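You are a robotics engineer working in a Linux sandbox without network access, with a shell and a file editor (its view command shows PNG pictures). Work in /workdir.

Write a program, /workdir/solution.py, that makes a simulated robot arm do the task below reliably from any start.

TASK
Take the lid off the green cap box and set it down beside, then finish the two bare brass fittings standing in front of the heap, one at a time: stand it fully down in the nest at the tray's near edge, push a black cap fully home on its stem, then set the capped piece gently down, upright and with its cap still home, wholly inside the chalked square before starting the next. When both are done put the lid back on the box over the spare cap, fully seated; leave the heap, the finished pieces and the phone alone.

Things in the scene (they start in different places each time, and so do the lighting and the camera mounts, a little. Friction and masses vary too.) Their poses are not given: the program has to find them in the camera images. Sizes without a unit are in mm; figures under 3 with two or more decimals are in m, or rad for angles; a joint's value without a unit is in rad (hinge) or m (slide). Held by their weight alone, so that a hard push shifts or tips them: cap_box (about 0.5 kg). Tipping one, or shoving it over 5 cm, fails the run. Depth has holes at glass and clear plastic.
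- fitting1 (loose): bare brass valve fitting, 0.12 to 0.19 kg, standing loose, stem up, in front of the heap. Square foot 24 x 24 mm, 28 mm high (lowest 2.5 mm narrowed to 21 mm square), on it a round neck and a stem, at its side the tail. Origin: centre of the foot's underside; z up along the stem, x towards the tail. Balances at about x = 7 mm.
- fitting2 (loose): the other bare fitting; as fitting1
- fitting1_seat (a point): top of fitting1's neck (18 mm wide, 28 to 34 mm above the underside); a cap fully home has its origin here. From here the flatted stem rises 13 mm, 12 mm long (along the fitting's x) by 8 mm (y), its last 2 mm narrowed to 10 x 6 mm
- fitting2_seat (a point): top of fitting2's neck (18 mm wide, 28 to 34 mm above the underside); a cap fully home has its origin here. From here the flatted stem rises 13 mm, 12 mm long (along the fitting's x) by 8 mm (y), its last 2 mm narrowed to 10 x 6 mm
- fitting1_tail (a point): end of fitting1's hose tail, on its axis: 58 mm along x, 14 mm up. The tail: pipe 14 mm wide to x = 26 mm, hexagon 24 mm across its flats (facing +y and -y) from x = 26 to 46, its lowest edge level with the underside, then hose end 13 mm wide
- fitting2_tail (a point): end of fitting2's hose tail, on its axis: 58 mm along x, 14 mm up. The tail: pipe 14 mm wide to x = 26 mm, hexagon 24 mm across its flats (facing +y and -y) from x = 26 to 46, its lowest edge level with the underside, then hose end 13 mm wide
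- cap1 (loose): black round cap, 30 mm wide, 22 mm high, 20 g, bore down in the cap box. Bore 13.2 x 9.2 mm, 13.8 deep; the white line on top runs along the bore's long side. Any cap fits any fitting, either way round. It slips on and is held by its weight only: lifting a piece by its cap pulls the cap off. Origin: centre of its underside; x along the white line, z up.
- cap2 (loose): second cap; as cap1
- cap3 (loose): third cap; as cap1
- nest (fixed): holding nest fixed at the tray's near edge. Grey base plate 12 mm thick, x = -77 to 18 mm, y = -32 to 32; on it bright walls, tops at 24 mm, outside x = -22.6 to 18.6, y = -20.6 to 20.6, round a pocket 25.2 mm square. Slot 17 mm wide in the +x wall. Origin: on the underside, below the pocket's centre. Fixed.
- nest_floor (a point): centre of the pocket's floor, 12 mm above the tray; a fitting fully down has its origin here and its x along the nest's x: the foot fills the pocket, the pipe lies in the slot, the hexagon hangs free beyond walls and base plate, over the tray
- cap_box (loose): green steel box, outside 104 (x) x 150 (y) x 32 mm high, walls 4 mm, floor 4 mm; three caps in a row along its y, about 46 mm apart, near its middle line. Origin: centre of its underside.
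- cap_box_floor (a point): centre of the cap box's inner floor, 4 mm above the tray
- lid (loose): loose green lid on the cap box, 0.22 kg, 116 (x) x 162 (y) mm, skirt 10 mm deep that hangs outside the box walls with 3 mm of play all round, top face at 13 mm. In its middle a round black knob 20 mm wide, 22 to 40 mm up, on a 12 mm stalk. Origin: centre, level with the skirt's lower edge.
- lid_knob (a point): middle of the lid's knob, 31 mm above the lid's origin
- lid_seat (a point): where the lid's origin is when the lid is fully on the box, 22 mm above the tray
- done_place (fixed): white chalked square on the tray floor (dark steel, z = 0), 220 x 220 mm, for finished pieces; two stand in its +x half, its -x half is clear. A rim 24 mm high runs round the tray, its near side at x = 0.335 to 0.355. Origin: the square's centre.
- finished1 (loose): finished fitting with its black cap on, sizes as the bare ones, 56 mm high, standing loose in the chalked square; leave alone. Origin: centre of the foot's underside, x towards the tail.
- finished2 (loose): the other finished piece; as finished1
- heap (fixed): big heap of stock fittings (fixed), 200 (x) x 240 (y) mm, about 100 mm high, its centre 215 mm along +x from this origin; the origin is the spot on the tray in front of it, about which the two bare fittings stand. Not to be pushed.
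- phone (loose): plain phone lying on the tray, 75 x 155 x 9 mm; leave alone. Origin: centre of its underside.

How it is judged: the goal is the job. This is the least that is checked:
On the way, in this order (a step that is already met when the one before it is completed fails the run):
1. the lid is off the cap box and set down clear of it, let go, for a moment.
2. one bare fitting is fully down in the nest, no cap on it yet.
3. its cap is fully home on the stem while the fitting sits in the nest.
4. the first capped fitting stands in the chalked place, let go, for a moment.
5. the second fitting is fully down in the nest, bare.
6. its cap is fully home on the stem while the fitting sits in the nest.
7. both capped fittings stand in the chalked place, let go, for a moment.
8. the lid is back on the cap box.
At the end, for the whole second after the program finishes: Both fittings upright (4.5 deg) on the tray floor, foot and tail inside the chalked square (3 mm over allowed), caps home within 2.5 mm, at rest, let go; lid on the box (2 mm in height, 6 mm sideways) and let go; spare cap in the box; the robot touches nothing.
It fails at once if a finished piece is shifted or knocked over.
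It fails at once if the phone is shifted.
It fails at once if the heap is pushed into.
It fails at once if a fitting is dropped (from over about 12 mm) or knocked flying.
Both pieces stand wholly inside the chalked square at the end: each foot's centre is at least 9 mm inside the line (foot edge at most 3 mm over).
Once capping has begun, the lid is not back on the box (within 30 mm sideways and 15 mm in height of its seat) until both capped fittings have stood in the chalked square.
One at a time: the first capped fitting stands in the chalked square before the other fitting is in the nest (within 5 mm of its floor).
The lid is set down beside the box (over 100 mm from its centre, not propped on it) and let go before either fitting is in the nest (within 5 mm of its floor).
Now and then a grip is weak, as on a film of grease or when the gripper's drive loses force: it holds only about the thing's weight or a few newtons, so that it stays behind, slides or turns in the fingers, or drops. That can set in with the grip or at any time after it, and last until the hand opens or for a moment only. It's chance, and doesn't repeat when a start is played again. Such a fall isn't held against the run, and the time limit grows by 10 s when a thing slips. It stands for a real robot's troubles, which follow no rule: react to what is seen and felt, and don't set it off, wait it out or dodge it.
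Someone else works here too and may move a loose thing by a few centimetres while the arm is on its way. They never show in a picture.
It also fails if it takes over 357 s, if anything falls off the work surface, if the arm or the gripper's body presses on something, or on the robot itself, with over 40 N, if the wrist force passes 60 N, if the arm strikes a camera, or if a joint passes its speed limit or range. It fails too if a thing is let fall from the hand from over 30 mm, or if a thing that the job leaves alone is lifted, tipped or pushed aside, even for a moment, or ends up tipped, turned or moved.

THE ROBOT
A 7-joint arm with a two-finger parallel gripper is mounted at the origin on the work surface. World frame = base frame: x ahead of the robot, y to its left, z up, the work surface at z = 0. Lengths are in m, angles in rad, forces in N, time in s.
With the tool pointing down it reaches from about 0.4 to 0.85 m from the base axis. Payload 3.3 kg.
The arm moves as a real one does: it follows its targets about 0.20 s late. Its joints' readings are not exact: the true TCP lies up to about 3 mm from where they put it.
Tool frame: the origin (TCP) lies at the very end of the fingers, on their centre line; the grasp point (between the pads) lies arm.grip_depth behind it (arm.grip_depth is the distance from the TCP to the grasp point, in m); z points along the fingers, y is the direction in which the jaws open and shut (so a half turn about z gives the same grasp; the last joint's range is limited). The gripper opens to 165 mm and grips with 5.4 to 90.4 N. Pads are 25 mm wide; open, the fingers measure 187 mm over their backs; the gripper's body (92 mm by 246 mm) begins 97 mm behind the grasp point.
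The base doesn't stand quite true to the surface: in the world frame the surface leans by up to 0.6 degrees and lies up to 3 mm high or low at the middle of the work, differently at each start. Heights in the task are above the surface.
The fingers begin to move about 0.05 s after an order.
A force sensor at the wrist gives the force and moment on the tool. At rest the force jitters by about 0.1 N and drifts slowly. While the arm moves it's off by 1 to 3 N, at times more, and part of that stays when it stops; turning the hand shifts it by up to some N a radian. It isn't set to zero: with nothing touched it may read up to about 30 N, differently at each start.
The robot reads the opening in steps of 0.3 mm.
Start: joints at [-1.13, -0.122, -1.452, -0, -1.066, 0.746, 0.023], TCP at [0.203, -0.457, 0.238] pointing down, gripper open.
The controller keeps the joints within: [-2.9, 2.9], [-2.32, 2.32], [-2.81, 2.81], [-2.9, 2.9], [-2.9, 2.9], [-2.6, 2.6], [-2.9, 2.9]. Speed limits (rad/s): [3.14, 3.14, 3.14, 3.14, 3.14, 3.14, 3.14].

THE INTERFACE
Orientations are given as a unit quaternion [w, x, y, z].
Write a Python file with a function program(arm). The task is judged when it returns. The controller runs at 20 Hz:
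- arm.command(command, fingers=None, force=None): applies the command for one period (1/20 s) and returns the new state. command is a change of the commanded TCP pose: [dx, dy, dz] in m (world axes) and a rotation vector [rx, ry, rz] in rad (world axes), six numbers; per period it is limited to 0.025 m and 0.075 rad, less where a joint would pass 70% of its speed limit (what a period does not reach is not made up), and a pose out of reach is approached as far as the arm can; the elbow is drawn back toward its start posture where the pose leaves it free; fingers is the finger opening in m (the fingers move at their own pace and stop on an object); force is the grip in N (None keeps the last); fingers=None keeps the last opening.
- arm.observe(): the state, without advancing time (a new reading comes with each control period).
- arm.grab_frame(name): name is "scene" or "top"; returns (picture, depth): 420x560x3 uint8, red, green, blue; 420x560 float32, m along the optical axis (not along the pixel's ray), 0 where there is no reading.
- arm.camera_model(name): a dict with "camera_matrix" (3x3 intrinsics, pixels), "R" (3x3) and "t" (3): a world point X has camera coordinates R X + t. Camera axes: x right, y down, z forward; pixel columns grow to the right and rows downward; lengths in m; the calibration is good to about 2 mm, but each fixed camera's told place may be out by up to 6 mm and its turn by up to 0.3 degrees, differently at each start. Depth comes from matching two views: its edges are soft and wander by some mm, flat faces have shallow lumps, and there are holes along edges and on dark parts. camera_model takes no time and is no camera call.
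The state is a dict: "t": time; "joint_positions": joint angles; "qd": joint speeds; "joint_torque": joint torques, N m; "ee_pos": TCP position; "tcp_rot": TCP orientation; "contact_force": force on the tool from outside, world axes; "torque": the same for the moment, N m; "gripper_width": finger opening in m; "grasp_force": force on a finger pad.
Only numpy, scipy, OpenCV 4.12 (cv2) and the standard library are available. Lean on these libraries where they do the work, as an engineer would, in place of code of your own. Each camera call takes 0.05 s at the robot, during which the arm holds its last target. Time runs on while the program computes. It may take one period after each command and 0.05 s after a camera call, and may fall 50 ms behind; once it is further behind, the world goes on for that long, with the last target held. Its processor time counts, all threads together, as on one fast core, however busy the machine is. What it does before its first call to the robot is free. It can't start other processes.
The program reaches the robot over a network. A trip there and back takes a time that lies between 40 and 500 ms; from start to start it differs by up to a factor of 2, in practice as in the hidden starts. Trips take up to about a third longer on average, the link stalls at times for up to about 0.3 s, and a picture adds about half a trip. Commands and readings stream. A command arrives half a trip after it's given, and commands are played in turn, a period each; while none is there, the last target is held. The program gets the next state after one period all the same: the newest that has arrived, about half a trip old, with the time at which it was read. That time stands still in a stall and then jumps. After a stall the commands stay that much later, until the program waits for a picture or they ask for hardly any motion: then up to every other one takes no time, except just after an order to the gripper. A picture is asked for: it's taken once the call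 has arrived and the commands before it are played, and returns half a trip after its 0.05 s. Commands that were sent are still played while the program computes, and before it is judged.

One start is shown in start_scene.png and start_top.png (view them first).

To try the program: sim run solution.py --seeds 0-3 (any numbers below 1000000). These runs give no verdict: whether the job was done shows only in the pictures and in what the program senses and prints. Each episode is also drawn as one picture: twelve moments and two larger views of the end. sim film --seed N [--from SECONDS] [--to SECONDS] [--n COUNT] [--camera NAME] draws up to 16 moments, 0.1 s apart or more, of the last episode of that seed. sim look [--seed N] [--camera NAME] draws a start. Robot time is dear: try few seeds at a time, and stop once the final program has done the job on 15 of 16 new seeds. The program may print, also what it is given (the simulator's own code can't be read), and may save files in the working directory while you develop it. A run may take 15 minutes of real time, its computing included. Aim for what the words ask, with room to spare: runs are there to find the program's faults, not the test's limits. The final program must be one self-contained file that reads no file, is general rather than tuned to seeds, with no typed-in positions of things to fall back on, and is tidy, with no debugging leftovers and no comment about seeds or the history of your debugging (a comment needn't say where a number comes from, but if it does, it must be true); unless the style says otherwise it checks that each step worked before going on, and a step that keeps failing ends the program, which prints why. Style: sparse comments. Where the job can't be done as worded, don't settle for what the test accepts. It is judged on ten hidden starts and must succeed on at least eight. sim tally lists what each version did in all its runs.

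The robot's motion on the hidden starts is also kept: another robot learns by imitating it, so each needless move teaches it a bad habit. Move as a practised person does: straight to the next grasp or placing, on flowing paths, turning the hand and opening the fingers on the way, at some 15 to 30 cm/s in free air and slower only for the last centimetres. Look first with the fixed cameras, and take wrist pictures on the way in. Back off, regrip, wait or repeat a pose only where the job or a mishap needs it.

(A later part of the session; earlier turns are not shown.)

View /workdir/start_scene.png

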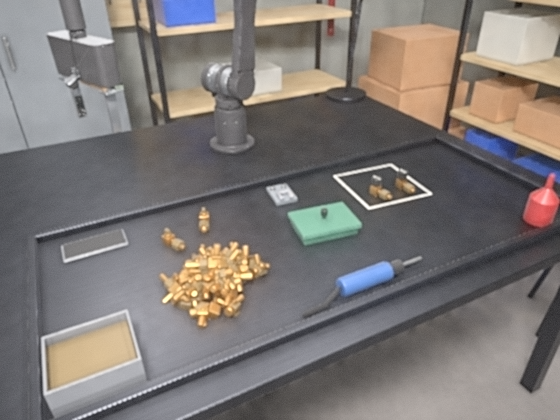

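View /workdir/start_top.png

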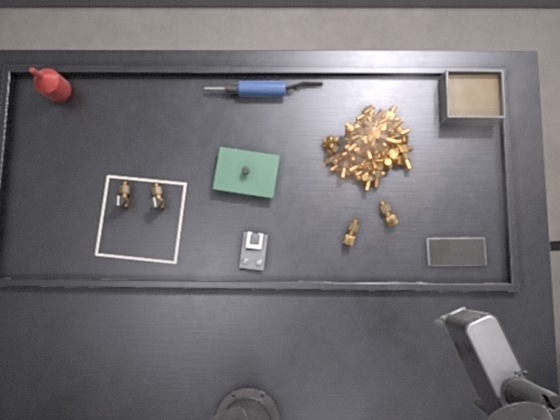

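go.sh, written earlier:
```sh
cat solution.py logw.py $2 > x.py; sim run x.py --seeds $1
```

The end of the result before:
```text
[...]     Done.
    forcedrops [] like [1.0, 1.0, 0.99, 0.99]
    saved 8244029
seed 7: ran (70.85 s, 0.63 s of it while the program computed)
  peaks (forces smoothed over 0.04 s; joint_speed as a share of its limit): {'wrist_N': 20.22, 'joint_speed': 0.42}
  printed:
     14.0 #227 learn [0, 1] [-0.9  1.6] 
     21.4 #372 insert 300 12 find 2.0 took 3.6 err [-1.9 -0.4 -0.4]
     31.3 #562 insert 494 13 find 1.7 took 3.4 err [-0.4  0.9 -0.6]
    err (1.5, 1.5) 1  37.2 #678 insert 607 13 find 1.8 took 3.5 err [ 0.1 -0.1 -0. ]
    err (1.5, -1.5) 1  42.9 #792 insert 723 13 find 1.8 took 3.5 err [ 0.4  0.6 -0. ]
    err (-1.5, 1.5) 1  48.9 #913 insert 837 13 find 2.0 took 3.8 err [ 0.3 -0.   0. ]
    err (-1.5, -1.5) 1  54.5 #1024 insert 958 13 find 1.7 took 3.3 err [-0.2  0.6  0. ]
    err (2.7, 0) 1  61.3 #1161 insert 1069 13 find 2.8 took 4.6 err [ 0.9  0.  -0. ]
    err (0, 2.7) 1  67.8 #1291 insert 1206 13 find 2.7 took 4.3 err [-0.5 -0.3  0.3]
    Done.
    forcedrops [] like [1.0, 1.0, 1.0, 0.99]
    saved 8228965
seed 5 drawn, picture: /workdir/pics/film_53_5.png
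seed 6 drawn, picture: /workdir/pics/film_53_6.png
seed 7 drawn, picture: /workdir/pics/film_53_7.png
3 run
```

```bash
cd /workdir && cat solution.py && cat go.sh logw.py ed.py
```

```text
"""Caps two brass fittings in a nest and stands them in the chalked square.

Poses are (x, y, yaw) on the tray as the top camera sees it. Calibration maps them to the
robot's frame and learns from every placing; the last millimetres are done by feel.
"""
from collections import Counter, deque
from dataclasses import dataclass

import cv2
import numpy as np
from scipy import ndimage, signal
from scipy.spatial.transform import Rotation

cv2.setNumThreads(1)

MM = 1e-3
DT = 0.05
UP = np.array([0.0, 0.0, 1.0])
TRIES = 5

RIM_X = 0.345  # middle of the tray's near rim
# Heights above the tray.
NEST_FLOOR = 12 * MM
BOX_FLOOR = 4 * MM
LID_SEAT = 22 * MM
TRAVEL = 80 * MM
# Heights and lengths on the parts.
NECK_TOP = 34 * MM
STEM_TOP = 47 * MM
CAP_HEIGHT = 22 * MM
LID_TOP = 13 * MM
FOOT_GRIP = np.array([4, 0, 17]) * MM
HEX_GRIP = np.array([35, 0, 6]) * MM
CAP_GRIP = np.array([0, 0, 6]) * MM
KNOB_GRIP = np.array([0, 0, 20]) * MM
# The arm.
REACH = 0.86
GRIP, HEX_GRIP_FORCE = 45.0, 70.0
SAG = 3 * MM  # the TCP hangs this much below its reading
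NEST_BIAS = -1.3 * MM  # in y, the nest as felt less the nest as seen


class Mishap(Exception):
    """A step went wrong; look again and retry."""


class Unsure(Mishap):
    """The held thing rests on something, but not as expected; it can be let go there."""


class GiveUp(Exception):
    """The job cannot go on."""


# ---------------------------------------------------------------- geometry

def rot2(a):
    return np.array([[np.cos(a), -np.sin(a)], [np.sin(a), np.cos(a)]])


def rot3(a):
    return Rotation.from_rotvec(a * UP).as_matrix()


def wrap(a, period=2 * np.pi):
    return (a + period / 2) % period - period / 2


def at(pose, x, y=0.0):
    return np.asarray(pose[:2]) + rot2(pose[2]) @ (x, y)


def local(pose, xy):
    return (np.asarray(xy)[..., :2] - pose[:2]) @ rot2(pose[2])


def apart(a, b):
    return np.linalg.norm(np.asarray(a[:2]) - b[:2])


def level(p, z):
    return np.array([p[0], p[1], z])


def rect(x0, x1, y0, y1):
    return np.array([[x0, y0], [x1, y0], [x1, y1], [x0, y1]], float)


def disc(r, x=0.0, y=0.0):
    a = (np.arange(12) + 0.5) * np.pi / 6
    return np.c_[np.cos(a), np.sin(a)] * r * 1.023 + (x, y)


# ---------------------------------------------------------------- models (mm)
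# A model is a list of parts, a part a list of faces (corners, normal, shade).

def flat(outline, z, shade):
    return [(np.c_[outline, np.full(len(outline), z)] * MM, UP, shade)]


def prism(outline, a, b, name, along_x=False, shades=6):
    n = len(outline)
    lo, hi = (np.c_[outline, np.full(n, h)] * MM for h in (a, b))
    if along_x:
        lo, hi = lo[:, [2, 0, 1]], hi[:, [2, 0, 1]]
    sides = [np.array([lo[i - 1], lo[i], hi[i], hi[i - 1]]) for i in range(n)]
    return [(q, np.cross(q[1] - q[0], q[2] - q[1]), (name, k * shades // n))
            for k, q in enumerate(sides + [lo[::-1], hi])]


def strips(rects, z, name):
    """Bands of free colour that take up the shadows beside an edge."""
    return [f for i, r in enumerate(rects) for f in flat(rect(*r), z, (name, i))]


def lying(model, side):
    R = Rotation.from_rotvec([side * np.pi / 2, 0, 0])
    return [[(R.apply(q - 0.014 * UP) + 0.012 * UP, R.apply(n), shade) for q, n, shade in part] for part in model]


HEXAGON = np.array([[12, 21], [0, 28], [-12, 21], [-12, 7], [0, 0], [12, 7]])
FITTING = [prism(disc(6.5, 0, 14), 46, 58, "pipe", True), prism(HEXAGON, 26, 46, "hexagon", True),
           prism(disc(7, 0, 14), 12, 26, "pipe", True), prism(rect(-12, 12, -12, 12), 1, 28, "foot"),
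           prism(disc(9), 28, 34, "neck"), prism(rect(-6, 6, -4, 4), 34, 47, "foot")]
PIECE = FITTING[:-1] + [prism(disc(15), 34, 56, "cap", shades=0)]
LYING = [lying(model, side) for model in (FITTING, PIECE) for side in (-1, 1)]
CAP = [prism(disc(15), 0, 22, "cap", shades=0) + flat(rect(-13.5, 13.5, -2.5, 2.5), 22, "line")]
NEST_WALLS = [(-22.6, -12.6, -20.6, 20.6), (-12.6, 12.6, 12.6, 20.6), (-12.6, 12.6, -20.6, -12.6),
              (12.6, 18.6, 8.5, 20.6), (12.6, 18.6, -20.6, -8.5)]
NEST = [strips([(-84, -70, -32, 32), (11, 25, -32, 32), (-77, 18, -39, -25), (-77, 18, 25, 39)], 0, "tray")
        + flat(rect(-77, 18, -32, 32), 12, "plate")
        + strips([(-29, -20, -21, 21), (-23, 18, -27, -18), (-23, 18, 18, 27), (-14, 14, -14, 14)], 12, "plate")
        + [f for r in NEST_WALLS for f in flat(rect(*r), 24, "wall")]]
LID = [prism(rect(-58, 58, -81, 81), 0, 13, "lid"), prism(disc(10), 18, 40, "knob", shades=0)]
CLOSED_BOX = [prism(rect(-52, 52, -75, 75), -22, 0, "box") + LID[0] + LID[1]]
BOX = [prism(rect(-52, 52, -75, 75), 0, 32, "box")
       + strips([(-48, 0, -71, 71), (0, 48, -71, 71), (-48, 48, -71, -55), (-48, 48, 55, 71),
                 (-25, 25, -64, 64)], 32, "inside")]


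# ---------------------------------------------------------------- vision

class Camera:
    """A fixed camera, referred to the tray: z is the height above its floor."""

    def __init__(self, model, depth):
        self.K, self.R, self.t = (np.array(model[k], float) for k in ("camera_matrix", "R", "t"))
        v, u = np.mgrid[:depth.shape[0], :depth.shape[1]]
        self.rays = (np.dstack([u, v, np.ones(u.shape)]) @ np.linalg.inv(self.K).T).astype(np.float32)
        P = self.cloud(depth)[::3, ::3].reshape(-1, 3)
        P = P[(P[:, 0] > 0.38) & (P[:, 0] < 0.85) & (abs(P[:, 1]) < 0.55) & (abs(P[:, 2]) < 0.03)]
        self.middle = P.mean(0) * (1, 1, 0)
        for _ in range(6):
            A = np.c_[P[:, :2] - self.middle[:2], np.ones(len(P))]
            self.floor = np.linalg.lstsq(A, P[:, 2], rcond=None)[0]
            r = P[:, 2] - A @ self.floor
            P = P[abs(r) < 2.2 * r.std()]
        lean = Rotation.from_rotvec([self.floor[1], -self.floor[0], 0]).as_matrix()
        self.shift(self.middle + self.floor[2] * UP - lean @ self.middle)
        self.R = self.R @ lean

    def shift(self, by):
        self.t = self.t + self.R @ by

    @property
    def eye(self):
        return -self.R.T @ self.t

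    def project(self, P):
        q = (P @ self.R.T + self.t) @ self.K.T
        return q[..., :2] / q[..., 2:]

    def ground(self, uv, z):
        d = np.c_[uv, np.ones(len(uv))] @ np.linalg.inv(self.K).T @ self.R
        return (self.eye + d * ((z - self.eye[2]) / d[:, 2:]))[:, :2]

    def cloud(self, depth):
        P = (self.rays * depth[..., None] - self.t.astype(np.float32)) @ self.R.astype(np.float32)
        P[depth == 0] = np.nan
        return P


class Sketch:
    """Fits a model to a picture, the colour of every face being free."""

    FINE = 5

    def __init__(self, cam, picture, model, pose, z, blur, luma, margin=4):
        self.cam, self.z, self.blur = cam, z, blur
        eye = np.r_[local(pose, cam.eye), cam.eye[2] - z]
        far_first = sorted(model, key=lambda part: -np.linalg.norm(np.vstack([f[0] for f in part]).mean(0) - eye))
        faces = [f for part in far_first for f in part if f[1] @ (eye - f[0][0]) > 0]
        shades = list(dict.fromkeys(f[2] for f in faces))
        self.points = np.vstack([f[0] for f in faces])
        self.cuts = np.cumsum([len(f[0]) for f in faces])[:-1]
        self.labels = [shades.index(f[2]) + 1 for f in faces]
        self.count = len(shades) + 1
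        self.names = [shade[0] for shade in shades]
        self.heights = [z + np.mean([f[0][:, 2].mean() for f in faces if f[2] == shade]) for shade in shades]
        uv = self.pixels(pose)
        self.lo = np.maximum(np.floor(uv.min(0)).astype(int) - margin, 0)
        hi = np.minimum(np.ceil(uv.max(0)).astype(int) + margin + 1, picture.shape[1::-1])
        self.w, self.h = hi - self.lo
        self.window = np.s_[self.lo[1]:hi[1], self.lo[0]:hi[0]]
        patch = cv2.cvtColor(picture[self.window].astype(np.float32), cv2.COLOR_RGB2YCrCb)
        patch[..., 0] = luma * cv2.GaussianBlur(patch[..., 0], (0, 0), 0.85 * blur)
        self.data = patch.reshape(-1, 3)
        v, u = np.mgrid[:self.h * self.FINE, :self.w * self.FINE] // self.FINE
        self.cell = (v * self.w + u).ravel() * self.count
        self.ramp = np.mgrid[-1:1:self.h * 1j, -1:1:self.w * 1j].reshape(2, -1).T

    def pixels(self, pose):
        xy = self.points[:, :2] @ rot2(pose[2]).T + pose[:2]
        return self.cam.project(np.c_[xy, self.points[:, 2] + self.z])

    def cover(self, pose):
        """Share of each shade (the background first) in each pixel."""
        uv = np.round(((self.pixels(pose) - self.lo + 0.5) * self.FINE - 0.5) * 16).astype(np.int32)
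        canvas = np.zeros((self.h * self.FINE, self.w * self.FINE), np.uint8)
        for corners, label in zip(np.split(uv, self.cuts), self.labels):
            cv2.fillConvexPoly(canvas, corners, label, cv2.LINE_8, 4)
        C = np.bincount(self.cell + canvas.ravel(), minlength=self.w * self.h * self.count).astype(np.float32)
        C = cv2.GaussianBlur(C.reshape(self.h, self.w, -1), (0, 0), self.blur).reshape(-1, self.count) / self.FINE ** 2
        return np.c_[C, C[:, :1] * self.ramp]

    def fit(self, pose, rounds):
        pose = np.array(pose, float)
        steps = np.array([1, 1, 1.5 / abs(self.points[:, :2]).max()]) * MM
        w = np.ones((len(self.data), 1))
        for _ in range(rounds):
            A = self.cover(pose)
            solve = np.linalg.solve(A.T @ (A * w) + 0.02 * np.eye(A.shape[1]), (A * w).T)
            colours = solve @ self.data
            r = self.data - A @ colours
            J = np.stack([(self.cover(pose + d) - self.cover(pose - d)) @ colours / 2 for d in np.diag(steps)], -1)
            J = J.reshape(len(A), -1)
            J = ((J - A @ (solve @ J)) * np.sqrt(w)).reshape(-1, 3)
            d = np.clip(np.linalg.lstsq(J, (r * np.sqrt(w)).ravel(), rcond=None)[0], -3, 3)
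            pose += d * steps
            e = (r ** 2).sum(1, keepdims=True)
            w = 1 / (1 + e / (4 * e.mean() + 1e-9))
            if abs(d).max() < 0.08:
                break
        return pose, np.sqrt(e.mean() / (self.data.var(0).sum() + 1e-9))


def fit(cam, picture, model, pose, z=0.0, blur=1.5, luma=0.0, rounds=8):
    """Refined pose and relative misfit. By default on colour alone, which shadows hardly change."""
    return Sketch(cam, picture, model, pose, z, blur, luma).fit(pose, rounds)


def blobs(mask, least):
    labels, _ = ndimage.label(mask)
    found = [np.argwhere(labels[s] == i + 1)[:, ::-1] + (s[1].start, s[0].start)
             for i, s in enumerate(ndimage.find_objects(labels))]
    return [b for b in found if len(b) >= least]


def grown(mask, pixels):
    return cv2.dilate(mask.astype(np.uint8), np.ones((2 * pixels + 1,) * 2, np.uint8)) > 0


def oblong(xy):
    """Pose (x along the long side), length and width of the rectangle round some points."""
    centre, (a, b), deg = cv2.minAreaRect((xy / MM).astype(np.float32))
    yaw = wrap(np.radians(deg) + (np.pi / 2 if b > a else 0), np.pi)
    return np.r_[np.array(centre) * MM, yaw], max(a, b) * MM, min(a, b) * MM


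def brass(picture):
    r, g, b = np.moveaxis(picture.astype(np.float32), -1, 0)
    return (r - b > 0.2 * r + 8) & (g - b > 0.3 * (r - b))


def green(picture):
    r, g, b = np.moveaxis(picture.astype(np.float32), -1, 0)
    return (g - r > 0.08 * g + 4) & (g - b > 0.04 * g + 2)


CELL = 4 * MM
GRID = np.moveaxis(np.mgrid[0.3:0.96:CELL, -0.62:0.62:CELL], 0, -1)


def stencil(yaw, reach):
    """Coordinates in mm, in a frame turned by yaw, of a square patch of the grid."""
    n = int(reach / CELL)
    return np.moveaxis(np.moveaxis(np.mgrid[-n:n + 1, -n:n + 1], 0, -1) @ rot2(yaw) * CELL / MM, -1, 0)


def correlate(plan, kernel):
    return signal.correlate(plan.astype(np.float32), kernel.astype(np.float32), "same", "fft")


def best_pose(score, yaws):
    scores = np.array([score(yaw) for yaw in yaws])
    k, i, j = np.unravel_index(scores.argmax(), scores.shape)
    return np.r_[GRID[i, j], yaws[k]]


@dataclass
class Thing:
    model: list
    pose: np.ndarray
    z: float
    view: "View"
    askew: bool = False
    slope: np.ndarray = None

    @property
    def origin(self):
        return level(self.pose, self.z)


class View:
    """A top and a scene picture taken together, and what is found in them."""

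    def __init__(self, cam, top, scene):
        self.cam, self.picture, self.scene = cam, top[0], scene[0]
        self.cloud = cam.cloud(top[1])
        self.height = cv2.medianBlur(np.nan_to_num(self.cloud[..., 2]), 3)
        self.grey = cv2.cvtColor(self.picture, cv2.COLOR_RGB2GRAY)
        self.green = green(self.picture) & (self.height > -0.02)
        self.brass = brass(self.picture) & (self.height > -0.02)

    def plan(self, image, z):
        uv = self.cam.project(np.dstack([GRID, np.full(GRID.shape[:2], z)])).astype(np.float32)
        return cv2.remap(image.astype(np.float32), uv, None, cv2.INTER_LINEAR)

    def peak(self, xy, radius, z):
        """Greatest height round a point that is expected at about z."""
        u, v = np.round(self.cam.project(level(xy, z))).astype(int)
        n = int(radius * self.cam.K[0, 0] / self.cam.eye[2])
        return self.height[max(v - n, 0):v + n + 1, max(u - n, 0):u + n + 1].max(initial=0)

    def rim(self):
        """The near rim's middle line, as slope and offset of x over y."""
        xs, ys = RIM_X + np.arange(-40, 41) * MM, np.arange(-0.45, 0.5, 0.004)
        uv = self.cam.project(np.stack(np.meshgrid(xs, ys, 0.024, indexing="ij"), -1)[:, :, 0])
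        weight = np.clip(cv2.remap(self.height, uv.astype(np.float32), None, cv2.INTER_LINEAR) - 0.008, 0, 0.008)
        seen = weight.sum(0) > 0.05
        return np.polyfit(ys[seen], xs @ weight[:, seen] / weight[:, seen].sum(0), 1)

    def nest(self):
        height = np.clip(self.plan(self.height, 0.015), -0.005, 0.04) / MM
        near_edge = (GRID[..., 0] > 0.4) & (GRID[..., 0] < 0.6)

        def score(yaw):
            x, y = stencil(yaw, 0.1)
            shape = 12.0 * ((abs(x + 29.5) < 47.5) & (abs(y) < 32)) + 8 * ((abs(x + 2) < 21) & (abs(y) < 21))
            around = (abs(x + 29.5) < 66) & (abs(y) < 50)
            return np.where(near_edge, 2 * correlate(height, shape) - correlate(height ** 2, around), -np.inf)

        pose = best_pose(score, np.radians(np.arange(-80, 81, 8)))
        tries = [fit(self.cam, self.picture, NEST, pose + (0, 0, a), blur=1.5, luma=1) for a in (-0.1, 0.1)]
        pose = min(tries, key=lambda t: t[1])[0]
        return fit(self.cam, self.picture, NEST, pose, blur=0.8, luma=1)[0]

    def square(self):
        ridge = cv2.morphologyEx(self.grey, cv2.MORPH_TOPHAT, np.ones((7, 7), np.uint8))
        chalk = self.plan(np.minimum(ridge, 40) * (self.height < 0.012), 0)

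        def score(yaw):
            off = abs(abs(stencil(yaw, 0.17)).max(0) - 109)
            return correlate(chalk, (off < 5) - 0.33 * (off < 15))

        return best_pose(score, np.radians(np.arange(-42, 43, 3)))

    def lid(self):
        """The lid is the flat green face with a knob in it."""
        found = []
        for hole in blobs(ndimage.binary_fill_holes(self.green) & ~self.green, 12):
< truncated lines 372-1055 >
...     yaw = np.pi - turn / 2
        if lid.askew and np.linalg.norm(lid.slope) > 0.08:
            yaw += wrap(np.arctan2(lid.slope[1], lid.slope[0]) - yaw, np.pi)
        point = self.grip_point(lid, KNOB_GRIP + 2 * MM * UP * lid.askew)
        self.hover(point, point[2] + 0.04, yaw, 0.055)
        self.confirm([lid, *also])
        hand.sync()
        hand.move([point], slow_end=0.015)
        self.grasp(lid, (16, 24), GRIP, level(self.lid_spot, 0))
        return yaw + turn

    def lay_lid_aside(self):
        hand, lid = self.hand, self.lid
        yaw = self.take_lid(self.lid_spot[2])
        origin, hold = level(self.lid_spot, 0), hand.hold
        droop = 0.1 * np.linalg.norm(lid.slope) + 4 * MM if lid.askew else 0.0
        seat = self.carry(origin, yaw, 0.046 + droop, 0.1, (3.5 * MM + droop) * UP)
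        self.set_down(origin, seat)
        # Where the camera next sees the lid shows its error along the jaws.
        self.lid_put = None if lid.askew else (hold, yaw, hand.tcp)
        hand.open(0.055)
        self.lid, self.lid_aside = Thing(LID, self.lid_spot, 0.0, None), True
        if self.piece is None or self.piece.z:
            self.survey()

    def take_piece(self, grip, heading, refuge):
        """Grips the fitting so that the hand can turn it to a heading; returns the hand's yaw for that."""
        hand, piece = self.hand, self.piece
        turn = wrap(heading - piece.pose[2])
        yaw = np.pi + wrap(piece.pose[2] + turn / 2, np.pi) - turn / 2
        self.hover(self.grip_point(piece, grip), piece.z + 0.074, yaw, 0.055)
        view = self.look()
        self.confirm([piece], view.scene)
        self.take_stock(view)
        if self.lid.view is None or self.lid.z:
            raise Mishap("the lid does not lie flat beside the box")
        hand.sync()
        point = self.grip_point(piece, grip)
        hand.move([point + 0.035 * UP, point], slow_end=0.015)
        self.grasp(piece, (21.5, 27), HEX_GRIP_FORCE if grip is HEX_GRIP else GRIP, refuge)
        self.refuge = refuge
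        return yaw + turn

    def load_nest(self):
        yaw = self.take_piece(FOOT_GRIP, self.nest[2], self.piece.origin if self.piece.z == 0 else self.refuge)
        self.fit_in(level(self.nest, NEST_FLOOR), self.nest[2], yaw, 0.04, 0.03, FOOT_IN_NEST)
        self.hand.open(0.048)
        self.piece, self.nest_checked = Thing(FITTING, self.nest, NEST_FLOOR, None), True

    def room_at(self, cap, yaw):
        """Least gap between the open fingers round a cap and what stands near it."""
        corners = np.array([at([*cap.pose[:2], yaw], x, y) for x in (-0.0125, 0, 0.0125)
                            for y in (-0.035, -0.024, 0.024, 0.035)])
        gaps = [np.linalg.norm(corners - c.pose[:2], axis=1).min() - 0.015 for c in self.caps if c is not cap]
        if cap.z == BOX_FLOOR:
            return min(gaps + [((0.048, 0.071) - abs(local(self.box.pose, corners))).min()])
        return 0.012 + cap.z - 0.5 * max(cap.view.peak(c, 3 * MM, 0.02) for c in corners)

    def take_cap(self, choices, turn_of):
        """Grips a cap where the fingers have room. It turns least with the jaws at a multiple of 45 deg to its line."""
        hand = self.hand

        def cost(choice):
            cap, yaw = choice
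            ends = np.array([yaw - np.pi, yaw + turn_of(cap) - np.pi])
            cramped = max(8 * MM - self.room_at(cap, yaw), 0) / MM
            return cramped + abs(ends - self.nest[2]).sum() + abs(turn_of(cap)) + 100 * (abs(ends).max() > 2.3)

        cap, yaw = min(((c, np.pi + c.pose[2] + k * np.pi / 4) for c in choices for k in range(-3, 4)), key=cost)
        point = self.grip_point(cap, CAP_GRIP)
        self.hover(point, 0.066, yaw, 0.048)
        if cap.z == BOX_FLOOR:
            self.confirm([cap, self.box])
        hand.move([point], slow_end=0.015)
        self.grasp(cap, (19 if cap.askew else 27, 33), GRIP, cap.origin)
        self.refuge = cap.origin
        self.caps_taken.append(cap)
        self.caps, self.strays = ([c for c in caps if c is not cap] for caps in (self.caps, self.strays))
        return cap

    def put_cap(self):
        hand = self.hand
        choices = [c for c in self.strays if not c.askew] or [c for c in self.caps if not c.askew]
        if not choices:
            raise Mishap("no upright cap is to be seen")

        def turn_of(cap):
            return wrap(self.nest[2] - cap.pose[2], np.pi)

        cap = self.take_cap(choices, turn_of)
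        self.fit_in(level(self.nest, NEST_FLOOR + NECK_TOP), self.nest[2], hand.yaw + turn_of(cap), 0.074, 0.02, CAP_ON_STEM)
        hand.open(0.058)
        self.piece, self.nest_checked = Thing(PIECE, self.nest, NEST_FLOOR, None), True

    def return_stray(self):
        hand = self.hand
        places = [at(self.box.pose, 0, y) for y in (0, -0.046, 0.046)]
        origin = level(max(places, key=lambda p: min([apart(p, c.pose) for c in self.caps] + [1])), BOX_FLOOR)
        cap = self.take_cap(self.strays[:1], lambda cap: 0.0)
        yaw = hand.yaw + wrap(self.box.pose[2] + np.pi / 2 - hand.yaw, np.pi)
        self.set_down(origin, self.carry(origin, yaw, 0.072, 0.02, 4 * MM * UP))
        hand.open(0.044)
        self.caps.append(Thing(CAP, level(origin, 0), BOX_FLOOR, cap.view, askew=True))

    def check_nest(self):
        """Presses on what stands in the nest to feel whether it is down; if not, grips it again and seats it."""
        hand, capped = self.hand, self.piece.model is PIECE
        origin = level(self.nest, NEST_FLOOR + NECK_TOP * capped)
        top = self.cal.to_robot(origin + UP * (CAP_HEIGHT if capped else STEM_TOP))
        yaw = hand.yaw if apart(hand.p, top) < 0.02 else self.nest[2] + np.pi
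        hand.move([level(hand.p, max(hand.p[2], top[2] + 0.026)), top + 0.026 * UP], yaw, guard=25)
        hand.wait(0.3, fingers=0.0)
        hand.move([top + 0.017 * UP], end_speed=hand.CREEP)
        tcp = hand.touch_down(top[2], 5 * MM)
        if tcp is None:
            raise Mishap("the part is not in the nest")
        proud = tcp[2] - top[2]
        hand.move([tcp + 7 * MM * UP])
        hand.wait(0.3, fingers=0.058)
        if proud > 3 * MM:
            mating, grip = (CAP_ON_STEM, CAP_GRIP) if capped else (FOOT_IN_NEST, FOOT_GRIP)
            part = Thing(None, self.nest, origin[2] + proud, None)
            hand.move([self.grip_point(part, grip)], self.nest[2] + np.pi, slow_end=0.015)
            self.grasp(part, (21.5, 33), GRIP, self.refuge)
            seat, sides, hand.pivot = hand.hold.tcp - proud * UP, rot2(self.nest[2]).T, mating.reach
            hand.move([seat + mating.depth * UP], slow_start=0.01)
            hand.start_over(seat, mating, sides)
            hand.insert(seat, mating, sides)
            hand.open(0.058)
        self.nest_checked = True

    def in_square(self, piece):
        ends = local(self.square, np.array([at(piece.pose, 0), at(piece.pose, 0.045)]))
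        return (abs(ends) < 0.085).all() and ends[:, 0].max() < 0

    def place(self):
        """Where the next piece goes (the first one farther from the nest), and on which side the nest is."""
        near = np.sign(local(self.square, self.nest)[1])
        y = -0.04 * near
        if self.finished:
            first = local(self.square, self.finished[0].pose)[1]
            y = max((0.045 * near, -0.07 * near), key=lambda y: min(abs(y - first), 0.075))
        return level(at(self.square, -0.072, y), 0), near

    def deliver(self):
        hand, piece = self.hand, self.piece
        origin, near = self.place()
        if piece.view is None:
            point = self.grip_point(piece, HEX_GRIP)
            hand.move([level(point, hand.p[2] + 4 * MM), point], self.nest[2] + np.pi, turn_by=0.6, radius=0.008,
                      slow_end=0.012)
            self.grasp(piece, (21.5, 27), HEX_GRIP_FORCE, origin)
            yaw = self.square[2] + np.pi
        else:
            yaw = self.take_piece(HEX_GRIP, self.square[2], origin)
        seat = self.cal.aim(origin, hand.hold, yaw)
        entry = self.cal.aim(level(at(self.square, -0.072, near * 0.11), 0.018), hand.hold, yaw)
        if piece.z == NEST_FLOOR:
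            out = hand.p + 0.024 * UP
            clear = level(out + (entry - out) * min(0.07 / apart(entry, out), 0.9), out[2])
            hand.move([out, clear, entry, seat + 0.014 * UP, seat + 3.5 * MM * UP], yaw, radius=0.01,
                      slow_start=0.012, slow_end=0.012, end_speed=hand.CREEP)
        else:
            self.carry(origin, yaw, 0.07 if self.finished else 0.02, 0.04, 6 * MM * UP)
        if not self.set_down(origin, seat):
            raise Unsure("it has shifted in the fingers")
        hand.open(0.05)
        self.finish(Thing(PIECE, level(origin, self.square[2]), 0.0, None))

    def finish(self, piece):
        self.finished.append(piece)
        self.piece = self.waiting.pop(0) if self.waiting else None

    def close_box(self):
        hand, box = self.hand, self.box
        self.fit_in(level(box.pose, LID_SEAT), box.pose[2], self.take_lid(box.pose[2], box), 0.048, 0.1, LID_ON_BOX)
        hand.open(0.055)
        hand.move([hand.p + 0.07 * UP])
        self.closed = True

    def next_step(self):
        piece = self.piece
        if not self.lid_aside:
            return self.lay_lid_aside
        if any(c.askew for c in self.strays) or (self.strays and not piece):
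            return self.return_stray
        if piece is None:
            return self.close_box
        if piece.z == NEST_FLOOR and not self.nest_checked:
            return self.check_nest
        if piece.model is PIECE:
            return self.deliver
        return self.put_cap if piece.z == NEST_FLOOR else self.load_nest

    def recover(self, step, why):
        hand = self.hand
        held = hand.hold
        if held and not isinstance(why, Unsure):
            self.put_back()
        if hand.width > 4 * MM:
            hand.open(min(hand.width + 0.019, 0.055))
        if isinstance(why, Unsure) and step in (self.load_nest, self.put_cap, self.check_nest):
            self.piece = Thing(PIECE if step == self.put_cap else self.piece.model, self.nest, NEST_FLOOR, None)
            self.nest_checked = False
        else:
            self.survey()

    def run(self):
        failures = Counter()
        while not self.closed:
            step = self.next_step()
            try:
                step()
            except Mishap as why:
                name = step.__name__.replace("_", " ")
                print(f"{name}: {why}")
                failures[name, len(self.finished)] += 1
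                self.recover(step, why)
                if failures[name, len(self.finished)] >= TRIES:
                    raise GiveUp(f"{name} keeps failing") from why


def program(arm):
    try:
        Job(arm).run()
        print("Done.")
    except (GiveUp, Mishap) as why:
        print("Stopped:", why)
cat solution.py logw.py $2 > x.py; sim run x.py --seeds $1

import pickle as _pk, os as _os, time as _tm
np.set_printoptions(precision=1,suppress=True,linewidth=200)
class _Rec:
    def __init__(s,arm): s.a=arm; s.grip_depth=arm.grip_depth; s.log=[]; s.pics=[]; s.marks=[]; s.extra={}
    def observe(s): return s.a.observe()
    def camera_model(s,n): return s.a.camera_model(n)
    def command(s,c,fingers=None,force=None):
        c,fingers,force=_inject(s,c,fingers,force)
        st=s.a.command(c,fingers=fingers,force=force); s.log.append((np.array(c),fingers,force,st)); return st
    def grab_frame(s,n):
        f=s.a.grab_frame(n); s.pics.append((n,len(s.log),s.a.observe(),f)); return f
def _inject(s,c,f,F): return c,f,F
def _say(*a): print('%5.1f #%d'%(REC.a.observe()['t'],len(REC.log)),*a)
def _wrapm(cls,name,loud=False):
    f=getattr(cls,name)
    def g(*a,**k):
        REC.marks.append((len(REC.log),name))
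        if loud: _say(name)
        return f(*a,**k)
    g.__name__=name; setattr(cls,name,g)
for _n in ('lay_lid_aside','load_nest','put_cap','deliver','close_box'): _wrapm(Job,_n)
for _n in ('check_nest','return_stray','put_back'): _wrapm(Job,_n,True)
for _n in ('close','open','touch_down'): _wrapm(Hand,_n)
_fo=Hand.enter
def _p(s,seat,*j):
    t=s.state['t']; r=_fo(s,seat,*j); REC.fo=s.state['t']-t; REC.marks.append((len(REC.log),'in'))
    if not r[0]: _say('  stuck',r[1],(s.tcp-seat)*1e3,s.force(5))
    return r
Hand.enter=_p
_ins=Hand.insert
def _i(s,seat,*a,**k):
    t=s.state['t']; i=len(REC.log); REC.marks.append((i,'insert')); REC.extra.setdefault('ins',[]).append((i,seat.copy()))
    r=_ins(s,seat,*a,**k); _say('insert',i,round(a[0].depth*1e3),'find %.1f'%REC.fo,'took %.1f'%(s.state['t']-t),'err',(r-seat)*1e3); return r
Hand.insert=_i
_ln=Calibration.learn
def _l(s,p,hold,yaw,tcp,axes,*a):
    e=(tcp-s.aim(p,hold,yaw))[axes]*1e3; m=s.mean.copy(); _ln(s,p,hold,yaw,tcp,axes,*a)
    REC.extra.setdefault('learn',[]).append((p,hold and dict(vars(hold)),yaw,tcp,axes))
    if apart(p,s.nest)>.01 and (len(axes)>1 or abs(e[0])>2 or hold is None) or (m==s.mean).all(): _say('learn',axes,e,'REJECTED' if (m==s.mean).all() else '')
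Calibration.learn=_l
_lk=likeness
def likeness(*a):
    v=_lk(*a); REC.extra.setdefault('like',[]).append(round(float(v),2)); return v
_mi=Mishap.__init__
def _m(s,*a): _mi(s,*a); _say('MISHAP',*a); REC.marks.append((len(REC.log),'MISHAP'))
Mishap.__init__=_m
_sv=Job.survey
def _d(t): return t and ('capped' if t.model is PIECE else '',t.pose*[1e3,1e3,57.3],round(t.z*1e3),'askew'*t.askew)
def _s(s):
    _sv(s); _say('survey lid',_d(s.lid),'piece',_d(s.piece),'caps',[c.askew for c in s.caps],'strays',[_d(c) for c in s.strays])
Job.survey=_s
_ji=Job.__init__
def _j(s,a):
    _ji(s,a); REC.extra['job']=dict(nest=s.nest,square=s.square,mean=s.cal.mean.copy())
Job.__init__=_j
_inner=program
def program(arm):
    global REC
    r=REC=_Rec(arm); s0=arm.observe(); cm=arm.camera_model('top'),arm.camera_model('scene')
    try: _inner(r)
    finally:
        g=np.array([l[3]['grasp_force'] for l in r.log]); F=None; low=[]
        for i,l in enumerate(r.log):
            F=l[2] or F
            if i>3 and F and F>10 and 1<g[i]<.5*F and g[i-3:i].max()>.8*F and (not low or i-low[-1]>10) and abs(l[3]['gripper_width']-r.log[i-3][3]['gripper_width'])<.001: low.append(i)
        print('forcedrops',low,end=' ')
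        print('like',r.extra.get('like'))
        try:
            for i in range(6): arm.command(np.zeros(6))
            r.grab_frame('top'); r.grab_frame('scene')
        except BaseException: pass
        k='%05d'%(int(_tm.time()*10)%100000)+'%02d'%(int(abs(s0['contact_force'][0])*1000)%100)
        _pk.dump(dict(s0=s0,log=r.log,pics=r.pics,marks=r.marks,extra=r.extra,top=cm[0],scene=cm[1]),open('/workdir/r/%s.pkl'%k,'wb')); print('saved',k)
s=open('solution.py').read()
def rep(a,b):
    global s
    assert s.count(a)>=1,a
    s=s.replace(a,b)
def cut(a,b,new):
    global s
    i=s.index(a); j=s.index(b,i); s=s[:i]+new+s[j:]
def save(): open('solution.py','w').write(s)
```

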